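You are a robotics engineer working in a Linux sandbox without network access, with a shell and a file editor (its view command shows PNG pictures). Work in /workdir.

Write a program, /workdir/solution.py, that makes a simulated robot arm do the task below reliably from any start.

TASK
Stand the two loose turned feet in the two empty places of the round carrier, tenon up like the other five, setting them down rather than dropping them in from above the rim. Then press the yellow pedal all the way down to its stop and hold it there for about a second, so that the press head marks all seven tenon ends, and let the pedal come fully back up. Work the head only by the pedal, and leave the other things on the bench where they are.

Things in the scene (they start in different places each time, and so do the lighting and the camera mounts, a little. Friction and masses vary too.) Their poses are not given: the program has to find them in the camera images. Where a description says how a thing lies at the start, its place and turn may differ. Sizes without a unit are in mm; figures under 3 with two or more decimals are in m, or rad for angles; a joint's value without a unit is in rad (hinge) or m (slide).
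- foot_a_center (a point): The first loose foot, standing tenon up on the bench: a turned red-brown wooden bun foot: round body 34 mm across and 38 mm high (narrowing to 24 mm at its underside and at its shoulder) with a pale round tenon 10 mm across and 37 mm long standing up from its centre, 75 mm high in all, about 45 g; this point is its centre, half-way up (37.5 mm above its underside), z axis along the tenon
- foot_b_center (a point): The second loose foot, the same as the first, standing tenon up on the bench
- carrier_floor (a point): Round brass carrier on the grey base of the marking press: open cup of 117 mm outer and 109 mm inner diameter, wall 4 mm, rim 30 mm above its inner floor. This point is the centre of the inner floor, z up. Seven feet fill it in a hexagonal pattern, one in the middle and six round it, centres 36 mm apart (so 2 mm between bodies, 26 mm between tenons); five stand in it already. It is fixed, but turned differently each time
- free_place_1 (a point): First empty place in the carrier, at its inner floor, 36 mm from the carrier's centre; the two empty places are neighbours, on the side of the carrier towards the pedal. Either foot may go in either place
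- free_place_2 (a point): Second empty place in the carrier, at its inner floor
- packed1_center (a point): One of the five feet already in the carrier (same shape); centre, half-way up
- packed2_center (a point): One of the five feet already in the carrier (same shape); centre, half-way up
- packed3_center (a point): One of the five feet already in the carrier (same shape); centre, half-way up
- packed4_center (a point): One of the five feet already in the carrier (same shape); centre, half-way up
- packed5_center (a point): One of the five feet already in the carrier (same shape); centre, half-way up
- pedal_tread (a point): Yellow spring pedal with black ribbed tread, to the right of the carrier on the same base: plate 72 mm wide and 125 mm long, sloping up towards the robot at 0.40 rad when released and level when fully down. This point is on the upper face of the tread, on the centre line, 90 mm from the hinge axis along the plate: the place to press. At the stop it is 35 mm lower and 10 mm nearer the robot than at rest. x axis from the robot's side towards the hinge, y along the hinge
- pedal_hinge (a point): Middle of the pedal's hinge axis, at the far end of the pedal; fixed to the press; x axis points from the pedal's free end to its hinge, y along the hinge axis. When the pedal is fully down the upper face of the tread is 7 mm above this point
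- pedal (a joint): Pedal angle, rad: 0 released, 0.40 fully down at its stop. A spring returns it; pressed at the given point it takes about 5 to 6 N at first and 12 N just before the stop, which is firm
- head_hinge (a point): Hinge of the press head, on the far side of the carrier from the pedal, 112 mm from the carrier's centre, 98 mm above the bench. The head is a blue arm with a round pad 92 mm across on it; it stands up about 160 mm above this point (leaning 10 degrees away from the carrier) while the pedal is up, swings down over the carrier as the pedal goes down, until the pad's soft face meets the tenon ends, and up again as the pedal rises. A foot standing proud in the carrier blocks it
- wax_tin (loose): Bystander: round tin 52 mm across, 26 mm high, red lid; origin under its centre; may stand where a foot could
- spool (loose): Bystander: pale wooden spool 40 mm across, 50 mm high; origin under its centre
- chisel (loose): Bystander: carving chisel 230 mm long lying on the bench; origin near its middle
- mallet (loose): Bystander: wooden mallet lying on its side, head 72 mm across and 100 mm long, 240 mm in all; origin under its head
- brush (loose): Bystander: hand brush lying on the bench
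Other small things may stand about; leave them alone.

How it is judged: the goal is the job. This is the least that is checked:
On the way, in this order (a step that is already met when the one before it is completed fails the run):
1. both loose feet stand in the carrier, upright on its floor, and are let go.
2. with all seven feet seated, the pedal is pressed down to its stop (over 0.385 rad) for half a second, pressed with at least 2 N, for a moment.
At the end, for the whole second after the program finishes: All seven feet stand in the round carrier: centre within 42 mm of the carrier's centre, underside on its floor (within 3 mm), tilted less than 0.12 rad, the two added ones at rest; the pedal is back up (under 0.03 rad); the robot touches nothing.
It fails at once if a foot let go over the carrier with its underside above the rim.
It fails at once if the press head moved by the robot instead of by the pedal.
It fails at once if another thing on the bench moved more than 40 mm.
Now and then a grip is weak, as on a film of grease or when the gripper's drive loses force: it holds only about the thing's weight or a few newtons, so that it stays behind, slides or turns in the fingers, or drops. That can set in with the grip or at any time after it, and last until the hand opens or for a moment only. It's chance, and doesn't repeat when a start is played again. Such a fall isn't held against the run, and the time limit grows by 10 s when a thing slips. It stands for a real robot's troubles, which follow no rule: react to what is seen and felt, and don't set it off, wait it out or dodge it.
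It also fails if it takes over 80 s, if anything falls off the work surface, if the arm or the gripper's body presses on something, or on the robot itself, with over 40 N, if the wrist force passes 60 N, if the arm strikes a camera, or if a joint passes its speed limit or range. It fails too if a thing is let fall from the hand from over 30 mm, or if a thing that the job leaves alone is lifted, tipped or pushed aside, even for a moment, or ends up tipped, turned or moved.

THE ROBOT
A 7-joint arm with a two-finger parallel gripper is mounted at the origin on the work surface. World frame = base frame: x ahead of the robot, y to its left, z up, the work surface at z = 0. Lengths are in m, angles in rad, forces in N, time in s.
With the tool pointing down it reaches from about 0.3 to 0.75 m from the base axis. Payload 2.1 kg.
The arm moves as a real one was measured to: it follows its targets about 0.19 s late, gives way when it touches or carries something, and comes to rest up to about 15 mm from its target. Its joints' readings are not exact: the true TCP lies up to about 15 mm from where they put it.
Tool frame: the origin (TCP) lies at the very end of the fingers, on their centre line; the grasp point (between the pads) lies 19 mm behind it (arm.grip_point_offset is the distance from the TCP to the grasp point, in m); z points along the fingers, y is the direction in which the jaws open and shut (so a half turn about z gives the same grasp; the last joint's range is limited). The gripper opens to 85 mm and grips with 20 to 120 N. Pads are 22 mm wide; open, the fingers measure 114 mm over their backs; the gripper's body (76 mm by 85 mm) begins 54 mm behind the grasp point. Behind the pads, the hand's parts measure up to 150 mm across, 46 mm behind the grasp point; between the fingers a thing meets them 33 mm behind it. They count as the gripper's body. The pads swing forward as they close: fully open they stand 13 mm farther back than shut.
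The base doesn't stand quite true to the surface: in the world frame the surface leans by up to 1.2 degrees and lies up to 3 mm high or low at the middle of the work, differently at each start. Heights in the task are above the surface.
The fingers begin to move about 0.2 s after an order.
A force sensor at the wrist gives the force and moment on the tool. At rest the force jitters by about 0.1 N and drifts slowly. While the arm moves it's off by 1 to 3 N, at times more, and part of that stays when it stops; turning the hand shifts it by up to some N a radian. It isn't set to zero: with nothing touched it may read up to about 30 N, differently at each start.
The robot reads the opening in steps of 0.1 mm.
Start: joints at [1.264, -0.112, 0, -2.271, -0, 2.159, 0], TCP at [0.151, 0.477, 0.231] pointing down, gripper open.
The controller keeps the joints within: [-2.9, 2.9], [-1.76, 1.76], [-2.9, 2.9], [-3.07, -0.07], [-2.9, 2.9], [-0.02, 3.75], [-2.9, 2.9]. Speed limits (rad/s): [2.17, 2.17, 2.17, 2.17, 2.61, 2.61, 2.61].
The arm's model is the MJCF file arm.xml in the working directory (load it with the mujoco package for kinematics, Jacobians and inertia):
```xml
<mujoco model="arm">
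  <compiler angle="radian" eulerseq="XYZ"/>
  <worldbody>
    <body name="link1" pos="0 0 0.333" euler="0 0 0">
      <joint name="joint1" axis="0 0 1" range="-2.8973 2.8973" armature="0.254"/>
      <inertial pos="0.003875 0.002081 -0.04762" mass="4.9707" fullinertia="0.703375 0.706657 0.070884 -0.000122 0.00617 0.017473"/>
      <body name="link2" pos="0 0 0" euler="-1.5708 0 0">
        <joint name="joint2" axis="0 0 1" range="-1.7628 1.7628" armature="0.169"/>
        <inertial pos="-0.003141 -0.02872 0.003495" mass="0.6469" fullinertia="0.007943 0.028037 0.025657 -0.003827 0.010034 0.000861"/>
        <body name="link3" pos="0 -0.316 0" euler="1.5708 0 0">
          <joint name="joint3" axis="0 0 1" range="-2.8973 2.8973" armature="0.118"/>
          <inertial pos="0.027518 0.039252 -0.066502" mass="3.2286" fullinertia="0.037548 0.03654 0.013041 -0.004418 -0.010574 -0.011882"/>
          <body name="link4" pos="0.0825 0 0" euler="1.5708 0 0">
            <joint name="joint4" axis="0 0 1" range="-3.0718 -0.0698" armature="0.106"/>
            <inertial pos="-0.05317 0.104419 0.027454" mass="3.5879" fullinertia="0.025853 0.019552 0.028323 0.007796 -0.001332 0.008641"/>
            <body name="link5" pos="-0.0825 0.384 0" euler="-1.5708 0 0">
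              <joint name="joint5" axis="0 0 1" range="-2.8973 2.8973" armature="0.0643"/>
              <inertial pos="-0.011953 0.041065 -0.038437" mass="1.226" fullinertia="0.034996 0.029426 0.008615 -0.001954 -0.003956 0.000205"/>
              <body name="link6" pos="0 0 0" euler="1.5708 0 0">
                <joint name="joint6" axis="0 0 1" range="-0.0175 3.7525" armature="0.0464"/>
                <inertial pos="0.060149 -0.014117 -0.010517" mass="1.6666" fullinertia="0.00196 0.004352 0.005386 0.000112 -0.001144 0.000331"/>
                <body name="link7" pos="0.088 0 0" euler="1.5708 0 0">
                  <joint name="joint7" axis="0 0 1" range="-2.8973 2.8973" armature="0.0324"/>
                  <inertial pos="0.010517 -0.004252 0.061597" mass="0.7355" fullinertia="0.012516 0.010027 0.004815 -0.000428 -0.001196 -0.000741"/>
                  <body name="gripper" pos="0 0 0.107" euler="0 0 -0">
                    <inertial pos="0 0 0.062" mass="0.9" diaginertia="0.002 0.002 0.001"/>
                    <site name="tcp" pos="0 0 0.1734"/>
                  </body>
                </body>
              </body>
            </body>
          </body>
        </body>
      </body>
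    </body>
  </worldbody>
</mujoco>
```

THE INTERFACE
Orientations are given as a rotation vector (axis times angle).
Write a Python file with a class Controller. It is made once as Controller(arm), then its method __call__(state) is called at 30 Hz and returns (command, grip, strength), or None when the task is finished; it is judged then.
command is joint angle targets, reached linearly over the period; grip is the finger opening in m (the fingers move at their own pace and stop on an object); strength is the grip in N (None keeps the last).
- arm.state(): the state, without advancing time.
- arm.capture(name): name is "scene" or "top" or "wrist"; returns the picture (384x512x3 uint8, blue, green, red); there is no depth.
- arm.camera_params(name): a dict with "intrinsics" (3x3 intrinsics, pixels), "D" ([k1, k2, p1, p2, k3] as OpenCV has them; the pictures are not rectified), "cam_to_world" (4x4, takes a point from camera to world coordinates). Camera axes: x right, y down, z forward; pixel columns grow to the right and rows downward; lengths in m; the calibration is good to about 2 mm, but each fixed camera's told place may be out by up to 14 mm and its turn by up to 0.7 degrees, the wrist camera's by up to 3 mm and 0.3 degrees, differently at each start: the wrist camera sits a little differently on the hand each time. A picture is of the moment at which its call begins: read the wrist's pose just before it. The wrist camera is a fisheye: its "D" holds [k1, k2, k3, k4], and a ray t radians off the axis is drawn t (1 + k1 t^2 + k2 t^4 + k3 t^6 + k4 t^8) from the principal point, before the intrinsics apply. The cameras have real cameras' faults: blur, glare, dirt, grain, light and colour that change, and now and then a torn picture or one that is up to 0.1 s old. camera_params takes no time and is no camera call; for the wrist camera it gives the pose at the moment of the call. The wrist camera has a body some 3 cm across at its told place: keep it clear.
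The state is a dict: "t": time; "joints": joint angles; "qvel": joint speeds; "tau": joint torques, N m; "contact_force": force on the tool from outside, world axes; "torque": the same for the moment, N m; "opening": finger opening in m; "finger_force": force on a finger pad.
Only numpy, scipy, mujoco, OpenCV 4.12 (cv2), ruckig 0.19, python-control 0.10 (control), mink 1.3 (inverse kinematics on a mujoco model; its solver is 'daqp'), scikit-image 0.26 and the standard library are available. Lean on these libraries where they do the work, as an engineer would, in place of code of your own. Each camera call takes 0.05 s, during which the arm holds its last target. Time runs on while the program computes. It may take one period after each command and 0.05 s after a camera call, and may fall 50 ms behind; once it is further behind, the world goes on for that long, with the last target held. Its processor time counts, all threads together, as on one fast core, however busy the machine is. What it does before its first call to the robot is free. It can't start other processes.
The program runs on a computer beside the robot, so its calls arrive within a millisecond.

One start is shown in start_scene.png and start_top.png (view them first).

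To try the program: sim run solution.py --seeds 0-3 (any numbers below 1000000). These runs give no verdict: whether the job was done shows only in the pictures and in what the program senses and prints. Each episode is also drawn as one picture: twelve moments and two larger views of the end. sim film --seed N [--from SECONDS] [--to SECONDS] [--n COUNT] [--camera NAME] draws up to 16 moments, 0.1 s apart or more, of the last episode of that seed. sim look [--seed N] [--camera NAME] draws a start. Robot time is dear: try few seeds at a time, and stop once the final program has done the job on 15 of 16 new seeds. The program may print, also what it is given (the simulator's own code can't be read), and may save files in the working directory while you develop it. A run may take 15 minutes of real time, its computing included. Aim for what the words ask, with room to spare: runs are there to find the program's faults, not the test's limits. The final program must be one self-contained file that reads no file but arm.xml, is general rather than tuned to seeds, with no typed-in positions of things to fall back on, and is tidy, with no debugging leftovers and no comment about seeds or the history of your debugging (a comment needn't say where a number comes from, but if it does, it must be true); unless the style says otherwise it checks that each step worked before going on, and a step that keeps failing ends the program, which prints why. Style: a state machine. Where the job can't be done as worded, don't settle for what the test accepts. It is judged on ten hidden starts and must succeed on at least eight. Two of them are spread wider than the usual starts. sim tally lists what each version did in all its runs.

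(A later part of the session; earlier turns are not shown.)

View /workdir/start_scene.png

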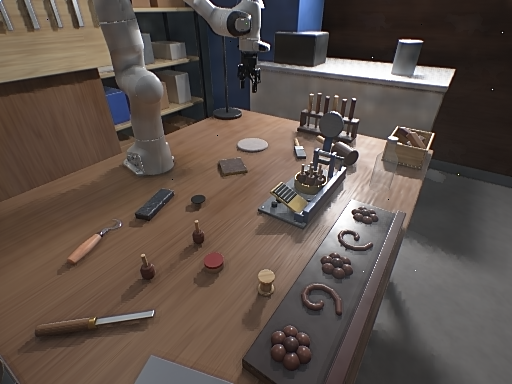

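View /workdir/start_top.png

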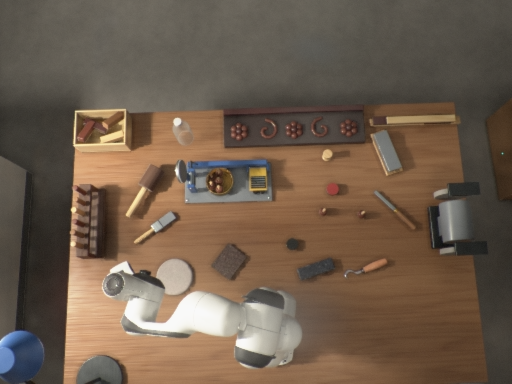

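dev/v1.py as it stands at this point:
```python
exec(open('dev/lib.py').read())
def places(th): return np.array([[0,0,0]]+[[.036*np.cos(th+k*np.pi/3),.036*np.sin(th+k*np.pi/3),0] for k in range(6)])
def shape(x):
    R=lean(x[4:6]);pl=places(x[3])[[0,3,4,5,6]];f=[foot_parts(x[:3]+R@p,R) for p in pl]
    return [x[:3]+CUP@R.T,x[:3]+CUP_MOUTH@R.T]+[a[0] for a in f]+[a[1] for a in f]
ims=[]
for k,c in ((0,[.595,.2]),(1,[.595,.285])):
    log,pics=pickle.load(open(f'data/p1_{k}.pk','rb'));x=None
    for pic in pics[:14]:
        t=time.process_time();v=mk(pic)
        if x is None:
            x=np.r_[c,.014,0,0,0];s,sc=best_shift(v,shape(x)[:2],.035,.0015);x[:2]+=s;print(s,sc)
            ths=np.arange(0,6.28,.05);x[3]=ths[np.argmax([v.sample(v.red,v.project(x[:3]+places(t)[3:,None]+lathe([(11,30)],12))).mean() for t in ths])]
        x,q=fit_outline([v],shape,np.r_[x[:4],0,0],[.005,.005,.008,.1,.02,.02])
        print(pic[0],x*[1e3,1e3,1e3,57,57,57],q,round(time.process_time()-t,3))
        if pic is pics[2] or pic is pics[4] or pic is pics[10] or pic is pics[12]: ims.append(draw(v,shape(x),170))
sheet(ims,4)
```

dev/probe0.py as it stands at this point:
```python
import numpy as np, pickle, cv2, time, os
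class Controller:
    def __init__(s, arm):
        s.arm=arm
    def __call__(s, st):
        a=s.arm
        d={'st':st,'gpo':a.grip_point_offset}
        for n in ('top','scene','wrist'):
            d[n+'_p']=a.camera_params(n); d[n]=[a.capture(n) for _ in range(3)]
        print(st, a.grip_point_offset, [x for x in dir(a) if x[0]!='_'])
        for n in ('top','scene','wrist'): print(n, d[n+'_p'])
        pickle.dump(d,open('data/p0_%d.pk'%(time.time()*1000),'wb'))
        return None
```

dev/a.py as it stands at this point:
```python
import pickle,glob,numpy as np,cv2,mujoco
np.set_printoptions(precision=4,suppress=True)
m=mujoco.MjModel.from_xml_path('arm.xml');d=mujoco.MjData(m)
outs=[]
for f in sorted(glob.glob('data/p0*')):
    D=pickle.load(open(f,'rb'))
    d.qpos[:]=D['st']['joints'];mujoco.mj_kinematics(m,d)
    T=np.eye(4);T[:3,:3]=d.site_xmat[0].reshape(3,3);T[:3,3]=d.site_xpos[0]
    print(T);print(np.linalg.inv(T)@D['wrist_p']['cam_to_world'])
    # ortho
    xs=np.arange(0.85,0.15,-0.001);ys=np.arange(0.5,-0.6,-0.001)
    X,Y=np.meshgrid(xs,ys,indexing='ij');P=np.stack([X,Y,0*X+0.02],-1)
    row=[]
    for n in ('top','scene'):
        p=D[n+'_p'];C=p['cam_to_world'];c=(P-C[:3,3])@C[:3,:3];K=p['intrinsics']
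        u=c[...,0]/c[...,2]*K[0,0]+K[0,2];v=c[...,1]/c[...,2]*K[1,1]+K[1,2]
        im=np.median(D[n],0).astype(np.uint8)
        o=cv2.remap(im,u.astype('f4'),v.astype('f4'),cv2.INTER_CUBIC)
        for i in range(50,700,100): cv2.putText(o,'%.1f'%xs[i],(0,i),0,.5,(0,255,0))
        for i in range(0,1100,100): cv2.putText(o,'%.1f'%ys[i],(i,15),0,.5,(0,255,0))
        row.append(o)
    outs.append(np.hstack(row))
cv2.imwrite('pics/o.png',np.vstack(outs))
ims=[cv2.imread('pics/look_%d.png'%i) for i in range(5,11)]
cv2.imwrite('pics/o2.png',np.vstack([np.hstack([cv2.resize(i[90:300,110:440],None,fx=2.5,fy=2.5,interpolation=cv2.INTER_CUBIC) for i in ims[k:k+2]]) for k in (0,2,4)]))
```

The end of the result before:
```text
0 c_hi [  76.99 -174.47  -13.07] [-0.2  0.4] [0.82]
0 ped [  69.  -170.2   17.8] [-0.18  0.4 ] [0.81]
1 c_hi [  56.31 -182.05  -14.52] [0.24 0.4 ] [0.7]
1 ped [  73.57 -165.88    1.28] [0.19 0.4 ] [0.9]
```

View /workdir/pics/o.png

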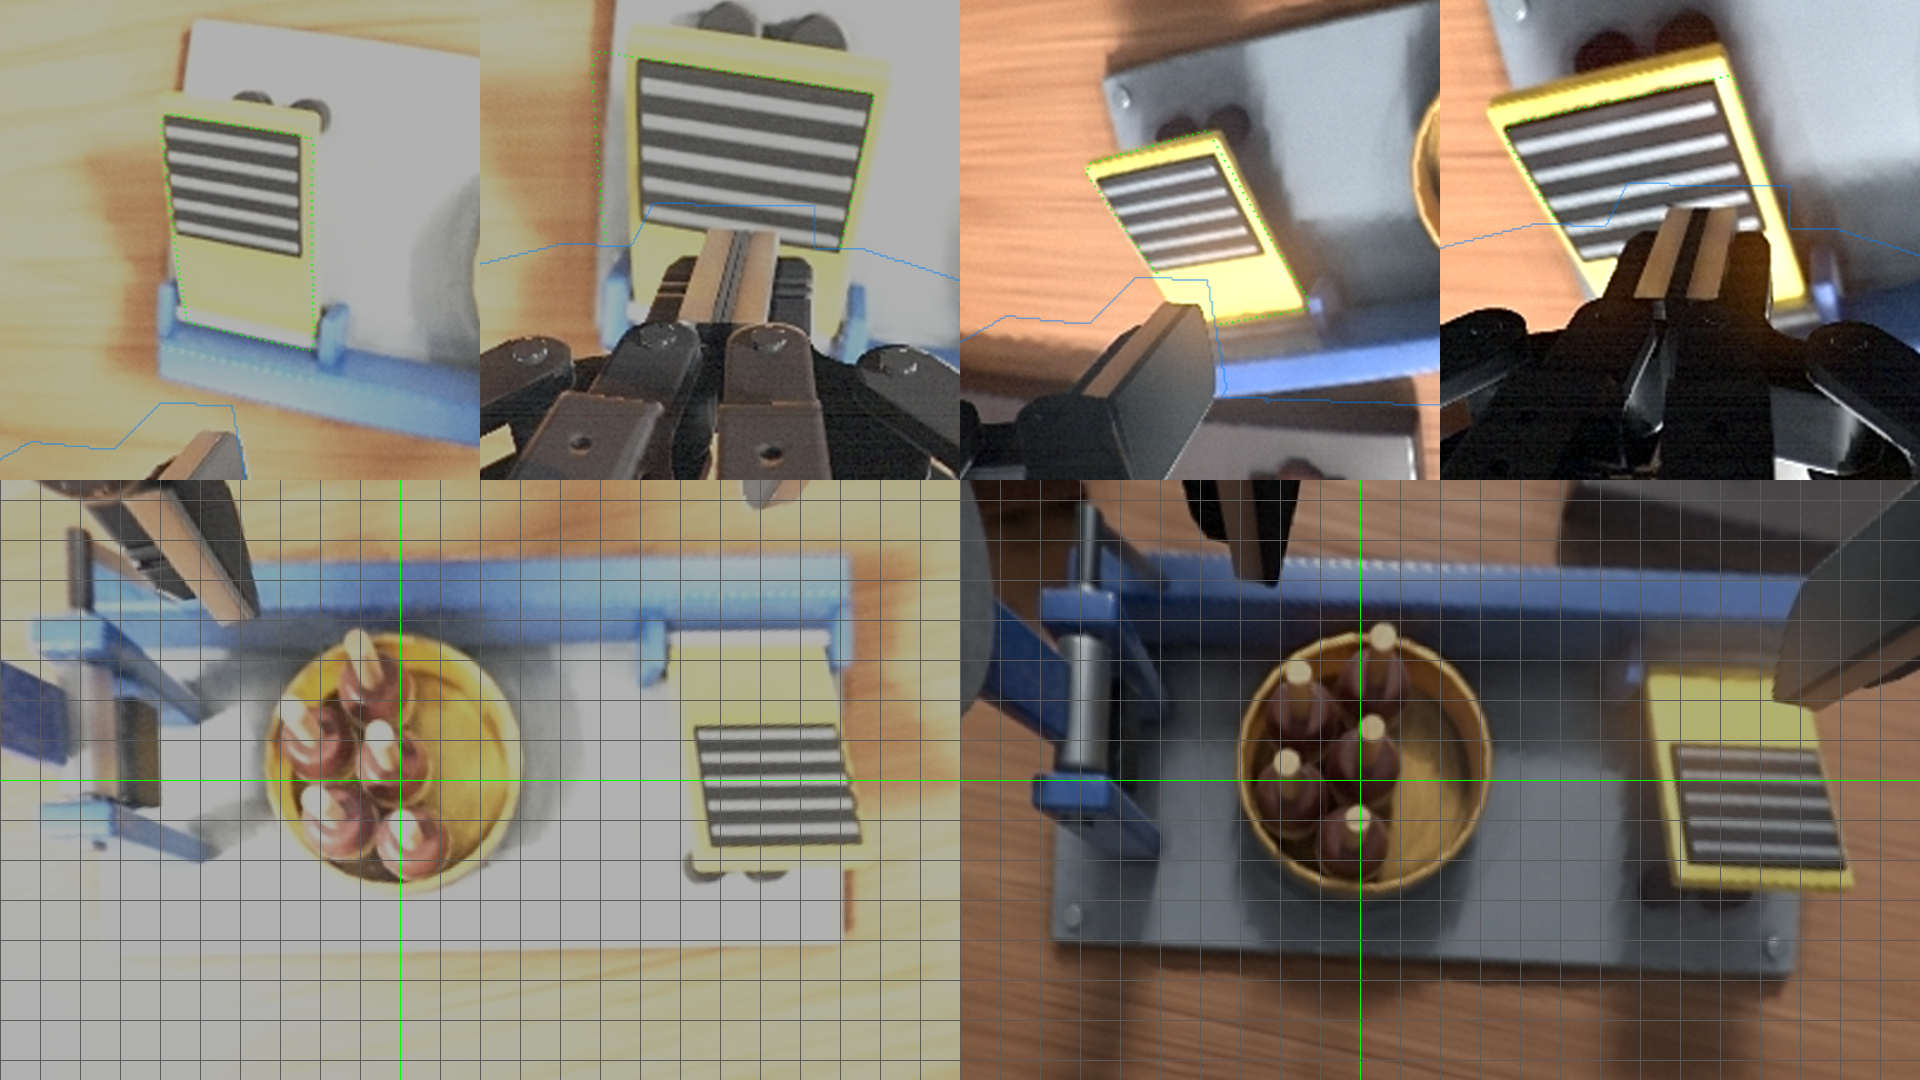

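```bash
cd /workdir; cat > dev/v3.py <<'E'
exec(open('dev/v1.py').read().split('ims=[]')[0])
ims=[]
for k,c,yaw,th in ((0,[.620,.19,.029],-.2,4.22),(1,[.631,.255,.021],.155,4.28)):
    log,pics=pickle.load(open(f'data/p1_{k}.pk','rb'));vs=[]
    for i in (0,2,4,6,12):
        v=mk(pics[i]);x,q=fit_outline([v],shape,np.r_[c,th,-.02,0],[.005,.005,.008,.1,.02,.02],(8,6,4,3,2));R=lean(x[4:6])
        v.pos=R.T@(v.pos-x[:3]);v.rot=R.T@v.rot;vs.append(v)
    def ped(x):
        R=turn(x[3])@Rotation.from_rotvec([0,.4,0]).as_matrix();h=turn(x[3])@x[:3]
        return [h+box((-125,-x[9]),(-36,36),(x[8]-x[7],x[8]))@R.T,h+box((-x[4],-x[5]),(-x[6],x[6]),(6,))@R.T]
    x=np.r_[.065,-.165,.004,yaw,120,58,31,8,4,5]
    v=vs[0];s,sc=best_shift(v,ped(x),.02,.001);x[:2]+=s;print(s,sc)
    x,q=fit_outline(vs,ped,x,[.01,.01,.01,.1,5,5,3,3,2,5],(8,8,6,6,4,3,2))
    print(x[:3]*1e3,x[3:],q);ims+=[draw(vs[i],ped(x),160) for i in (0,2,3,4)]
sheet(ims,4)
E
python dev/v3.py
```

View /workdir/pics/o.png

```text
[ 0. -0.] 0.52078366
[  59.   -167.2    11.66] [ -0.18 114.96  53.93  32.76  -0.85   3.37  -4.04] [0.7  0.83]
[ 0.01 -0.01] 0.64409757
[  58.01 -164.94   14.61] [  0.2  117.63  55.72  32.62   3.18   4.27  15.54] [0.92 0.98]
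```

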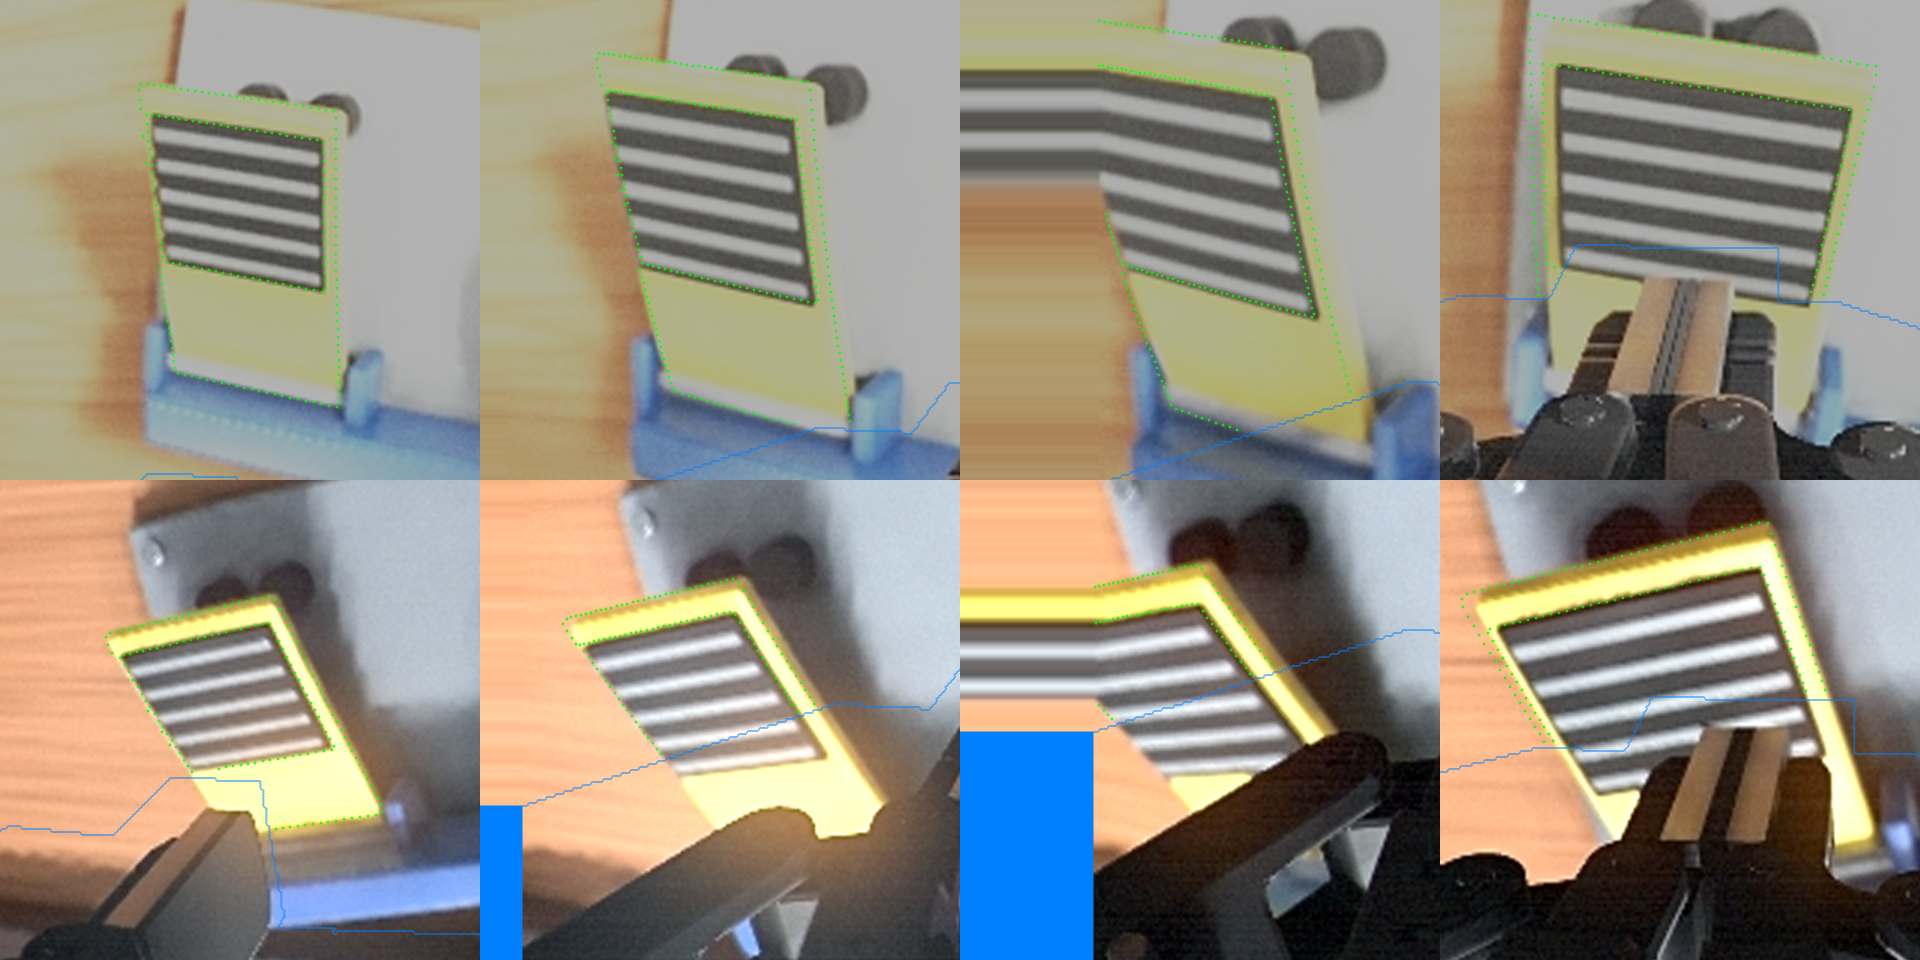

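```bash
cd /workdir; cat > dev/probe0.py <<'E'
import pickle, time
class Controller:
    def __init__(s, arm): s.arm=arm
    def __call__(s, st):
        a=s.arm;d={'st':st}
        for n in ('top','scene','wrist'):
            d[n+'_p']=a.camera_params(n); d[n]=[a.capture(n) for _ in range(2)]
        pickle.dump(d,open('data/p0_%d.pk'%(time.time()*1000),'wb'))
E
sim run dev/probe0.py --seeds 2-15 | tail -3
cat > dev/part_coarse.py <<'E'
class BenchMap:
    """A grid over the robot's reach onto which pictures are laid as seen from above."""

    CELL = 0.004

    def __init__(self):
        x, y = np.meshgrid(np.arange(0, 0.95, self.CELL), np.arange(-0.8, 0.8, self.CELL),
                           indexing="ij")
        self.xy = np.stack([x, y], -1)
        self.radius = np.hypot(x, y)

    def pixels(self, view, height):
        return view.project(np.dstack([self.xy, np.full(self.radius.shape, height)]))

    def find_press(self, view):
        """The carrier's centre and the press's yaw, from its blue, grey and yellow pattern."""
        seen = view.sample(view.blue, self.pixels(view, 0.03), float(np.median(view.blue)))
        seen = cv2.copyMakeBorder(seen, 60, 60, 60, 60, cv2.BORDER_REPLICATE)
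        span = np.arange(-60, 61) * self.CELL / MM
        grid = np.stack(np.meshgrid(span, span, indexing="ij"), -1)
        best = (-1.0, None, None)
        for yaw in np.arange(-1.2, 1.21, 0.04):
            x, y = np.moveaxis(grid @ turn(yaw)[:2, :2], -1, 0)
            pattern = np.zeros(x.shape, np.float32)
            pattern[(abs(x - 5) < 92) & (abs(y + 35) < 185)] = 0.7
            pattern[(abs(x - 88) < 13) & (abs(y + 40) < 170)] = 1.3
            pattern[np.hypot(x, y) < 58] = -0.1
            pattern[(abs(x - 3) < 56) & (abs(y + 165) < 36)] = -0.3
            pattern[(abs(x + 14) < 27) & (abs(y + 165) < 30)] = 0.5
            match = cv2.matchTemplate(seen, pattern, cv2.TM_CCOEFF)
            match[(self.radius < 0.3) | (self.radius > 0.85)] = 0
            cell = np.unravel_index(match.argmax(), match.shape)
            if match[cell] > best[0]:
                best = (match[cell], self.xy[cell], yaw)
        return best[1:]

    def foot_likeness(self, view, height):
        """How much each cell looks like a small round spot, darker and redder than all round."""
        pixels = self.pixels(view, height + 0.02)

        def standing_out(image):
            laid = cv2.GaussianBlur(view.sample(image, pixels), (0, 0), 1.4)
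            sides = []
            for angle in np.arange(12) * np.pi / 6:
                shift = np.round(0.032 / self.CELL * np.array([np.cos(angle), np.sin(angle)]))
                sides.append(np.roll(laid, shift.astype(int), (0, 1)))
            return np.maximum(laid - np.sort(sides, 0)[-4], 0)

        seen = cv2.erode(view.sees(pixels).astype(np.uint8), np.ones((7, 7)))
        return seen * np.sqrt(standing_out(-view.light) * standing_out(view.red))

    def peaks(self, score, count):
        top = (score == cv2.dilate(score, np.ones((13, 13)))) & (score > 0.02)
        order = np.argsort(-score[top])[:count]
        return list(self.xy[top][order])
E
echo "exec(open('dev/part_coarse.py').read())" >> dev/lib.py
cat > dev/v4.py <<'E'
exec(open('dev/lib.py').read())
B=BenchMap();ims=[];ws=[]
for f in sorted(glob.glob('data/p0*')):
    D=pickle.load(open(f,'rb'));t=time.process_time()
    vs=[View(np.mean(D[n][:2],0).astype('u1'),D[n+'_p'],False) for n in('top','scene')]
    c,yaw=B.find_press(vs[0]);t1=time.process_time()
    a,b=[B.foot_likeness(v,0) for v in vs];k=np.ones((11,11))
    sc=a+np.sqrt(a*cv2.dilate(b,k))*2
    loc=(B.xy-c)@turn(yaw)[:2,:2];sc[(abs(loc[...,0]-.005)<.11)&(abs(loc[...,1]+.035)<.2)]=0;sc[(B.radius<.27)|(B.radius>.8)]=0
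    pk=B.peaks(sc,5);ix=lambda p:(int(round((p[1]+.8)/.004)),int(round(p[0]/.004)))
    print(c,round(yaw,2),[(round(float(a[ix(p)[::-1]]),2),round(float(cv2.dilate(b,k)[ix(p)[::-1]]),2)) for p in pk],round(t1-t,2),round(time.process_time()-t1,2))
    o=cv2.resize(vs[0].sample(vs[0].image,B.pixels(vs[0],.02)),None,fx=2,fy=2)
    for i,p in enumerate(pk):cv2.putText(o,str(i),tuple(2*np.array(ix(p))+6),0,.6,(0,255,0),2)
    cv2.circle(o,tuple(2*np.array(ix(c))),29,(0,255,0));cv2.circle(o,tuple(2*np.array(ix(c+turn(yaw)[:2,:2]@[0,-.165]))),5,(0,0,255))
    ims.append(o[110:430,100:620]);ws.append(D['wrist'][0][220:330,60:380])
sheet(ims,4);sheet([cv2.resize(w,None,fx=1.6,fy=1.6) for w in ws],4,'pics/o2.png')
E
python dev/v4.py
```

View /workdir/pics/o.png

View /workdir/pics/o2.png

```text
seed 15: ran (1.6 s)
  peaks (forces smoothed over 0.04 s; joint_speed as a share of its limit): {'wrist_N': 0.04, 'joint_speed': 0.0}
14 run
[0.61 0.19] -0.2 [(0.2, 0.37), (0.21, 0.22), (0.18, 0.3), (0.1, 0.12), (0.11, 0.11)] 0.4 0.08
[0.59 0.28] 0.2 [(0.27, 0.17), (0.18, 0.17), (0.1, 0.16), (0.23, 0.01), (0.09, 0.13)] 0.38 0.08
[0.63 0.14] -0.16 [(0.28, 0.38), (0.25, 0.33), (0.2, 0.38), (0.17, 0.21), (0.16, 0.16)] 0.4 0.08
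[0.58 0.24] -0.08 [(0.25, 0.62), (0.17, 0.37), (0.16, 0.19), (0.14, 0.06), (0.08, 0.16)] 0.44 0.07
[0.58 0.23] 0.04 [(0.22, 0.42), (0.18, 0.38), (0.1, 0.46), (0.17, 0.16), (0.1, 0.28)] 0.42 0.08
[0.57 0.18] -0.16 [(0.23, 0.37), (0.22, 0.37), (0.16, 0.25), (0.21, 0.15), (0.18, 0.09)] 0.43 0.09
[0.59 0.22] 0.0 [(0.18, 0.29), (0.14, 0.3), (0.17, 0.16), (0.42, 0.0), (0.11, 0.18)] 0.38 0.07
[0.52 0.11] -0.08 [(0.2, 0.25), (0.18, 0.25), (0.2, 0.21), (0.11, 0.06), (0.1, 0.06)] 0.37 0.08
[0.53 0.23] 0.12 [(0.23, 0.41), (0.17, 0.39), (0.2, 0.26), (0.17, 0.24), (0.17, 0.22)] 0.43 0.07
[0.6  0.22] 0.12 [(0.16, 0.41), (0.16, 0.37), (0.11, 0.52), (0.13, 0.38), (0.18, 0.22)] 0.41 0.08
[0.56 0.12] -0.12 [(0.21, 0.33), (0.18, 0.26), (0.19, 0.21), (0.14, 0.16), (0.13, 0.17)] 0.43 0.08
[0.49 0.26] -0.16 [(0.15, 0.38), (0.18, 0.26), (0.11, 0.35), (0.1, 0.23), (0.07, 0.18)] 0.44 0.07
[0.56 0.26] -0.12 [(0.27, 0.3), (0.24, 0.28), (0.16, 0.13), (0.16, 0.07), (0.16, 0.05)] 0.42 0.09
[0.59 0.23] -0.08 [(0.2, 0.4), (0.16, 0.38), (0.12, 0.24), (0.09, 0.25), (0.1, 0.19)] 0.44 0.08
[0.48 0.25] 0.16 [(0.23, 0.52), (0.17, 0.47), (0.14, 0.24), (0.09, 0.26), (0.11, 0.2)] 0.43 0.08
[0.58 0.13] -0.16 [(0.25, 0.25), (0.24, 0.25), (0.14, 0.13), (0.12, 0.12), (0.08, 0.12)] 0.42 0.07
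```

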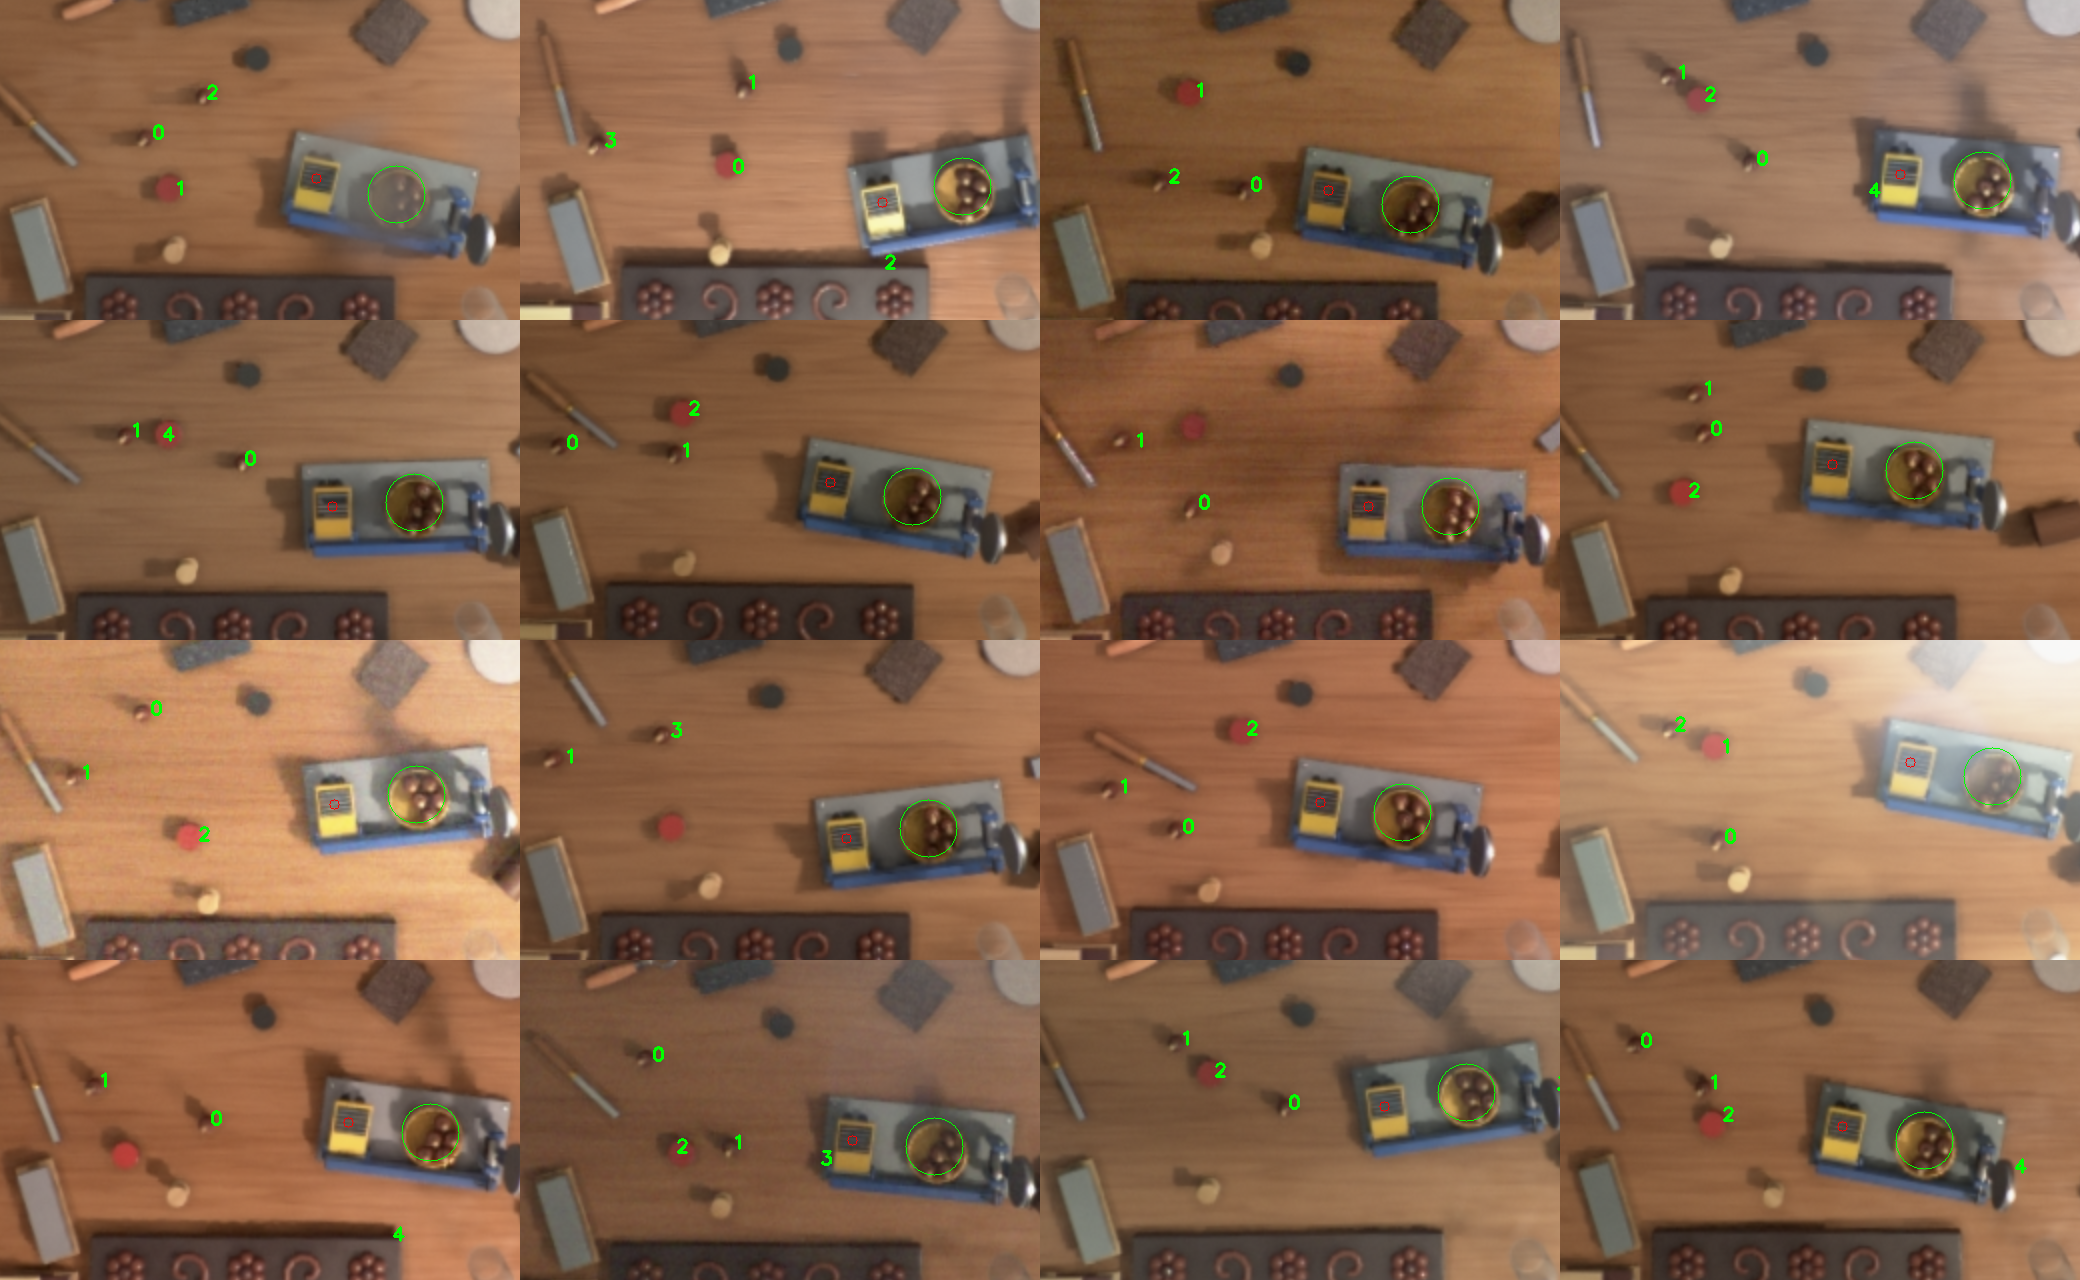

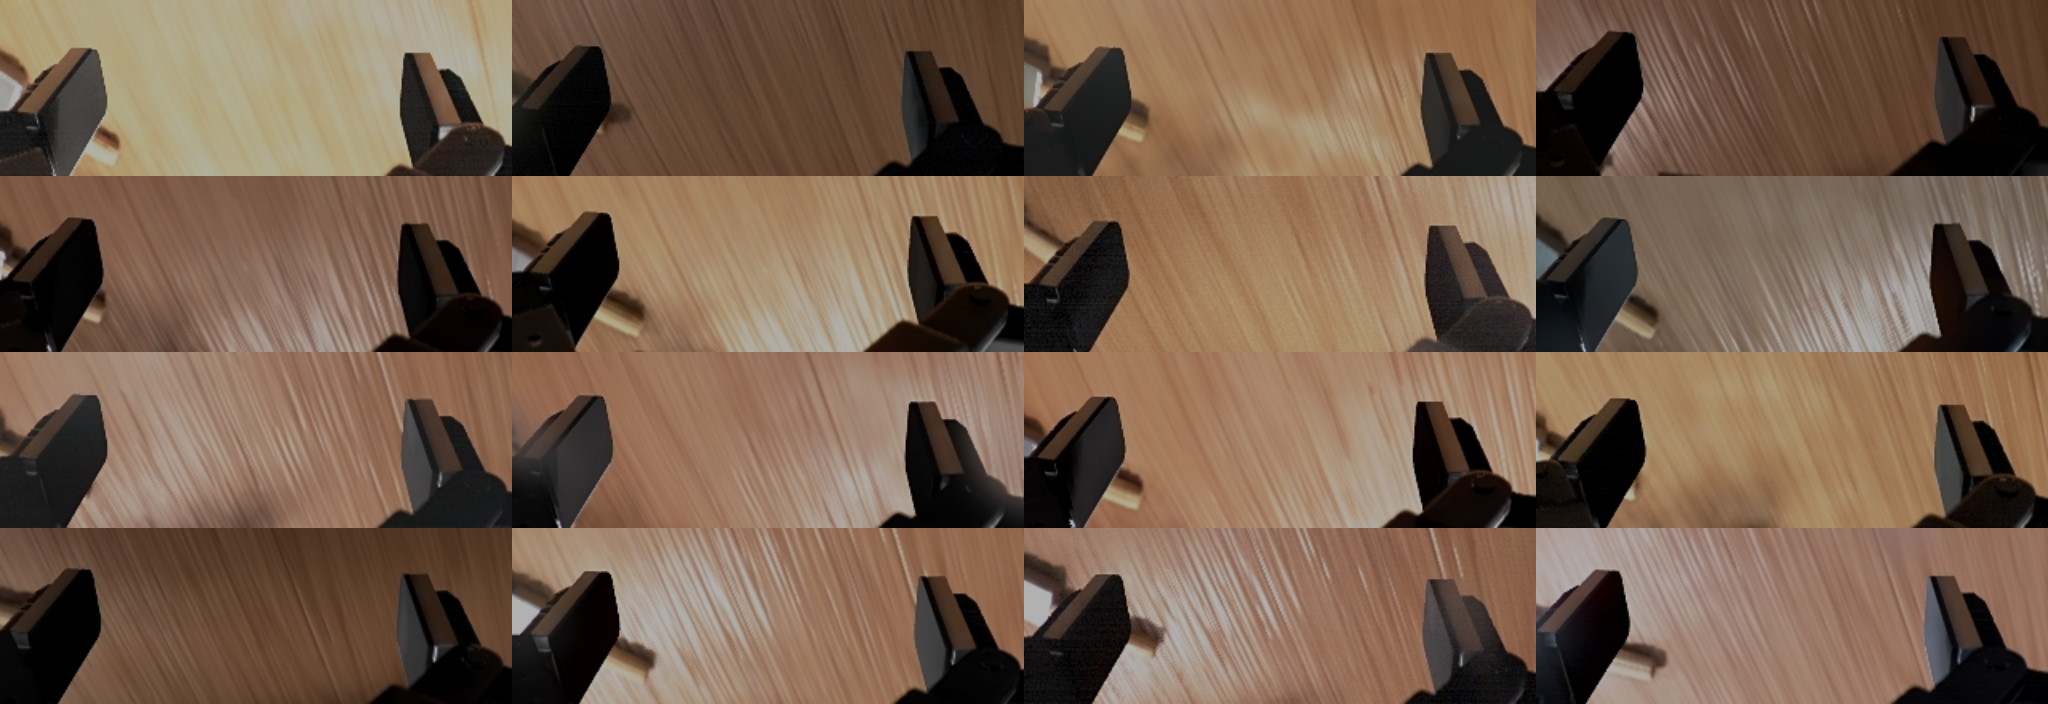

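```bash
cd /workdir; cat > dev/v5.py <<'E'
exec(open('dev/lib.py').read())
ims=[];xs=[]
for f in sorted(glob.glob('data/p0*')):
    D=pickle.load(open(f,'rb'));p,R=S.forward(D['st']['joints']);h=D['st']['opening']*500
    cover=[p+box((-30,30),s*np.array([h+6,90]),(-14,-60))@R.T for s in(-1,1)]
    v=View(D['wrist'][0],D['wrist_p'],True);v.hidden[292:]=1
    def shape(x): return [p+(x[:3]+box((-11,11),s*np.array([h,h+7.5]),(-13,-50)))@R.T for s in(-1,1)]
    v.hidden[262:,:100]=1;v.hidden[258:,333:]=1
    x=np.array([0.001,0,0]);s,sc=best_shift(v,shape(x),.006,.0005);x+=R.T@np.r_[s,0]
    x,q=fit_outline([v],shape,x,[.003,.003,.003],(4,3,2,2));print(x*1e3,q,sc);xs.append(x)
    im=draw(v,shape(x),300,3);ims.append(cv2.resize(im[300:560],None,fx=.75,fy=.75,interpolation=cv2.INTER_AREA))
print(np.mean(xs,0)*1e3,np.std(xs,0)*1e3);sheet(ims,3)
B=BenchMap()
for f in sorted(glob.glob('data/p0*')):
    D=pickle.load(open(f,'rb'))
    vs=[View(np.mean(D[n][:2],0).astype('u1'),D[n+'_p'],False) for n in('top','scene')]
    c,yaw=B.find_press(vs[0])
    a,b=[B.foot_likeness(v,0) for v in vs];k=np.ones((11,11))
    sc=a+np.sqrt(a*cv2.dilate(b,k))*2
    loc=(B.xy-c)@turn(yaw)[:2,:2];sc[(abs(loc[...,0]-.005)<.11)&(abs(loc[...,1]+.035)<.2)]=0;sc[(B.radius<.27)|(B.radius>.8)]=0
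    v=vs[0];o=[]
    for p in B.peaks(sc,4):
        g=lambda im,r:v.sample(im,v.project(np.r_[p,0]+lathe([(r,20)],12)))[:,].ravel()
        o.append('%5.2f %5.2f d%.2f r%.2f r18 %5.2f sd%.2f'%(*p,np.median(g(v.light,40))-g(v.light,9).mean(),g(v.red,8).mean()-np.median(g(v.red,40)),g(v.red,19).mean()-np.median(g(v.red,40)),np.abs(g(v.blue,45)-np.median(v.sample(v.blue,B.pixels(v,0))[(B.radius<.7)&(B.radius>.3)])).mean()))
    print(' | '.join(o))
E
python dev/v5.py
```

View /workdir/pics/o.png

```text
[ 2.76 -2.37 -2.44] [1.   0.96] 0.62680733
[ 2.53  0.67 -1.78] [0.96 0.93] 0.68395716
[ 3.51 -1.82 -0.77] [1.   0.96] 0.70994747
[-1.37 -2.03 -0.49] [0.87 0.85] 0.8113002
[ 0.83 -1.5  -3.07] [0.96 0.91] 0.6702926
[ 0.39 -1.35  0.5 ] [0.93 0.84] 0.8272991
[ 1.36 -2.31 -3.45] [0.92 0.93] 0.5349652
[ 1.2  -0.61 -2.06] [0.92 0.85] 0.738341
[ 1.23 -2.59 -2.  ] [0.88 0.88] 0.65791976
[ 1.95 -0.41 -1.84] [0.88 0.9 ] 0.7327954
[ 3.07  0.41 -0.09] [0.93 0.9 ] 0.7853019
[ 3.54 -2.16 -0.48] [1.  0.9] 0.7365024
[ 0.25 -1.09 -3.24] [0.92 0.91] 0.6120477
[ 1.34 -2.82 -2.61] [0.96 0.9 ] 0.63505423
[ 2.59 -2.05 -1.79] [1.   0.93] 0.61091053
[ 0.73  1.38 -3.45] [0.87 0.88] 0.61477757
[ 1.62 -1.29 -1.82] [1.29 1.21 1.2 ]
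 0.48 -0.31 d0.29 r0.14 r18  0.04 sd0.03 |  0.60 -0.26 d0.20 r0.67 r18  0.55 sd0.03 |  0.40 -0.20 d0.31 r0.11 r18  0.05 sd0.04 |  0.41  0.50 d0.26 r0.04 r18  0.00 sd0.16
 0.55 -0.19 d0.29 r0.64 r18  0.49 sd0.02 |  0.38 -0.16 d0.44 r0.08 r18  0.02 sd0.02 |  0.74  0.12 d0.51 r0.06 r18  0.02 sd0.31 |  0.50 -0.44 d0.48 r0.13 r18  0.03 sd0.05
 0.59 -0.19 d0.33 r0.23 r18  0.06 sd0.08 |  0.40 -0.30 d0.21 r0.80 r18  0.66 sd0.04 |  0.57 -0.36 d0.29 r0.19 r18  0.07 sd0.07 |  0.54  0.53 d0.52 r0.03 r18 -0.05 sd0.04
 0.54 -0.22 d0.46 r0.15 r18  0.04 sd0.04 |  0.36 -0.38 d0.29 r0.14 r18  0.03 sd0.03 |  0.41 -0.32 d0.17 r0.56 r18  0.40 sd0.04 |  0.45  0.50 d0.43 r0.06 r18  0.02 sd0.15
 0.50 -0.12 d0.38 r0.12 r18  0.04 sd0.02 |  0.44 -0.35 d0.31 r0.16 r18  0.06 sd0.01 |  0.50  0.53 d0.50 r0.03 r18  0.01 sd0.08 |  0.42  0.48 d0.37 r0.08 r18  0.03 sd0.14
 0.46 -0.52 d0.35 r0.16 r18  0.05 sd0.01 |  0.48 -0.29 d0.47 r0.11 r18  0.03 sd0.01 |  0.40 -0.28 d0.17 r0.70 r18  0.50 sd0.02 |  0.40  0.50 d0.50 r0.10 r18  0.04 sd0.17
 0.58 -0.30 d0.20 r0.21 r18  0.05 sd0.04 |  0.46 -0.42 d0.20 r0.14 r18  0.03 sd0.06 |  0.56  0.53 d0.49 r0.04 r18 -0.02 sd0.05 |  0.15  0.47 d1.20 r0.16 r18  0.04 sd0.37
 0.44 -0.31 d0.29 r0.14 r18  0.04 sd0.03 |  0.36 -0.33 d0.27 r0.14 r18  0.04 sd0.03 |  0.56 -0.36 d0.18 r0.80 r18  0.66 sd0.03 |  0.40  0.49 d0.38 r0.03 r18 -0.00 sd0.16
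 0.36 -0.31 d0.30 r0.21 r18  0.06 sd0.05 |  0.48 -0.45 d0.36 r0.10 r18  0.02 sd0.06 |  0.61 -0.22 d0.21 r0.72 r18  0.52 sd0.06 |  0.39  0.57 d0.38 r0.08 r18  0.00 sd0.07
 0.32  0.73 d0.64 r0.21 r18  0.10 sd0.12 |  0.45 -0.52 d0.21 r0.17 r18  0.05 sd0.03 |  0.56  0.51 d0.66 r0.04 r18  0.01 sd0.06 |  0.40 -0.31 d0.22 r0.10 r18  0.03 sd0.02
 0.59 -0.33 d0.37 r0.14 r18  0.04 sd0.01 |  0.51 -0.46 d0.27 r0.14 r18  0.02 sd0.03 |  0.40 -0.20 d0.20 r0.63 r18  0.49 sd0.02 |  0.41  0.52 d0.33 r0.06 r18  0.00 sd0.15
 0.61 -0.28 d0.22 r0.12 r18  0.04 sd0.08 |  0.43 -0.29 d0.16 r0.54 r18  0.44 sd0.05 |  0.39 -0.38 d0.21 r0.09 r18  0.04 sd0.05 |  0.47  0.46 d0.21 r0.05 r18  0.02 sd0.16
 0.54 -0.19 d0.48 r0.16 r18  0.05 sd0.03 |  0.46 -0.42 d0.42 r0.14 r18  0.04 sd0.04 |  0.53  0.46 d0.48 r0.05 r18  0.00 sd0.21 |  0.01  0.60 d0.52 r0.07 r18  0.02 sd0.21
 0.41 -0.35 d0.32 r0.14 r18  0.03 sd0.08 |  0.58 -0.19 d0.35 r0.08 r18  0.02 sd0.10 |  0.59 -0.30 d0.19 r0.33 r18  0.24 sd0.10 |  0.62 -0.01 d0.31 r0.09 r18  0.01 sd0.13
 0.50 -0.12 d0.45 r0.14 r18  0.04 sd0.04 |  0.38 -0.33 d0.32 r0.11 r18  0.04 sd0.03 |  0.44 -0.26 d0.14 r0.63 r18  0.49 sd0.03 |  0.47  0.42 d0.40 r0.04 r18 -0.00 sd0.28
 0.38 -0.45 d0.47 r0.13 r18  0.03 sd0.04 |  0.46 -0.32 d0.55 r0.12 r18  0.03 sd0.05 |  0.53 -0.29 d0.15 r0.50 r18  0.31 sd0.06 |  0.44  0.52 d0.36 r0.04 r18  0.02 sd0.18
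```

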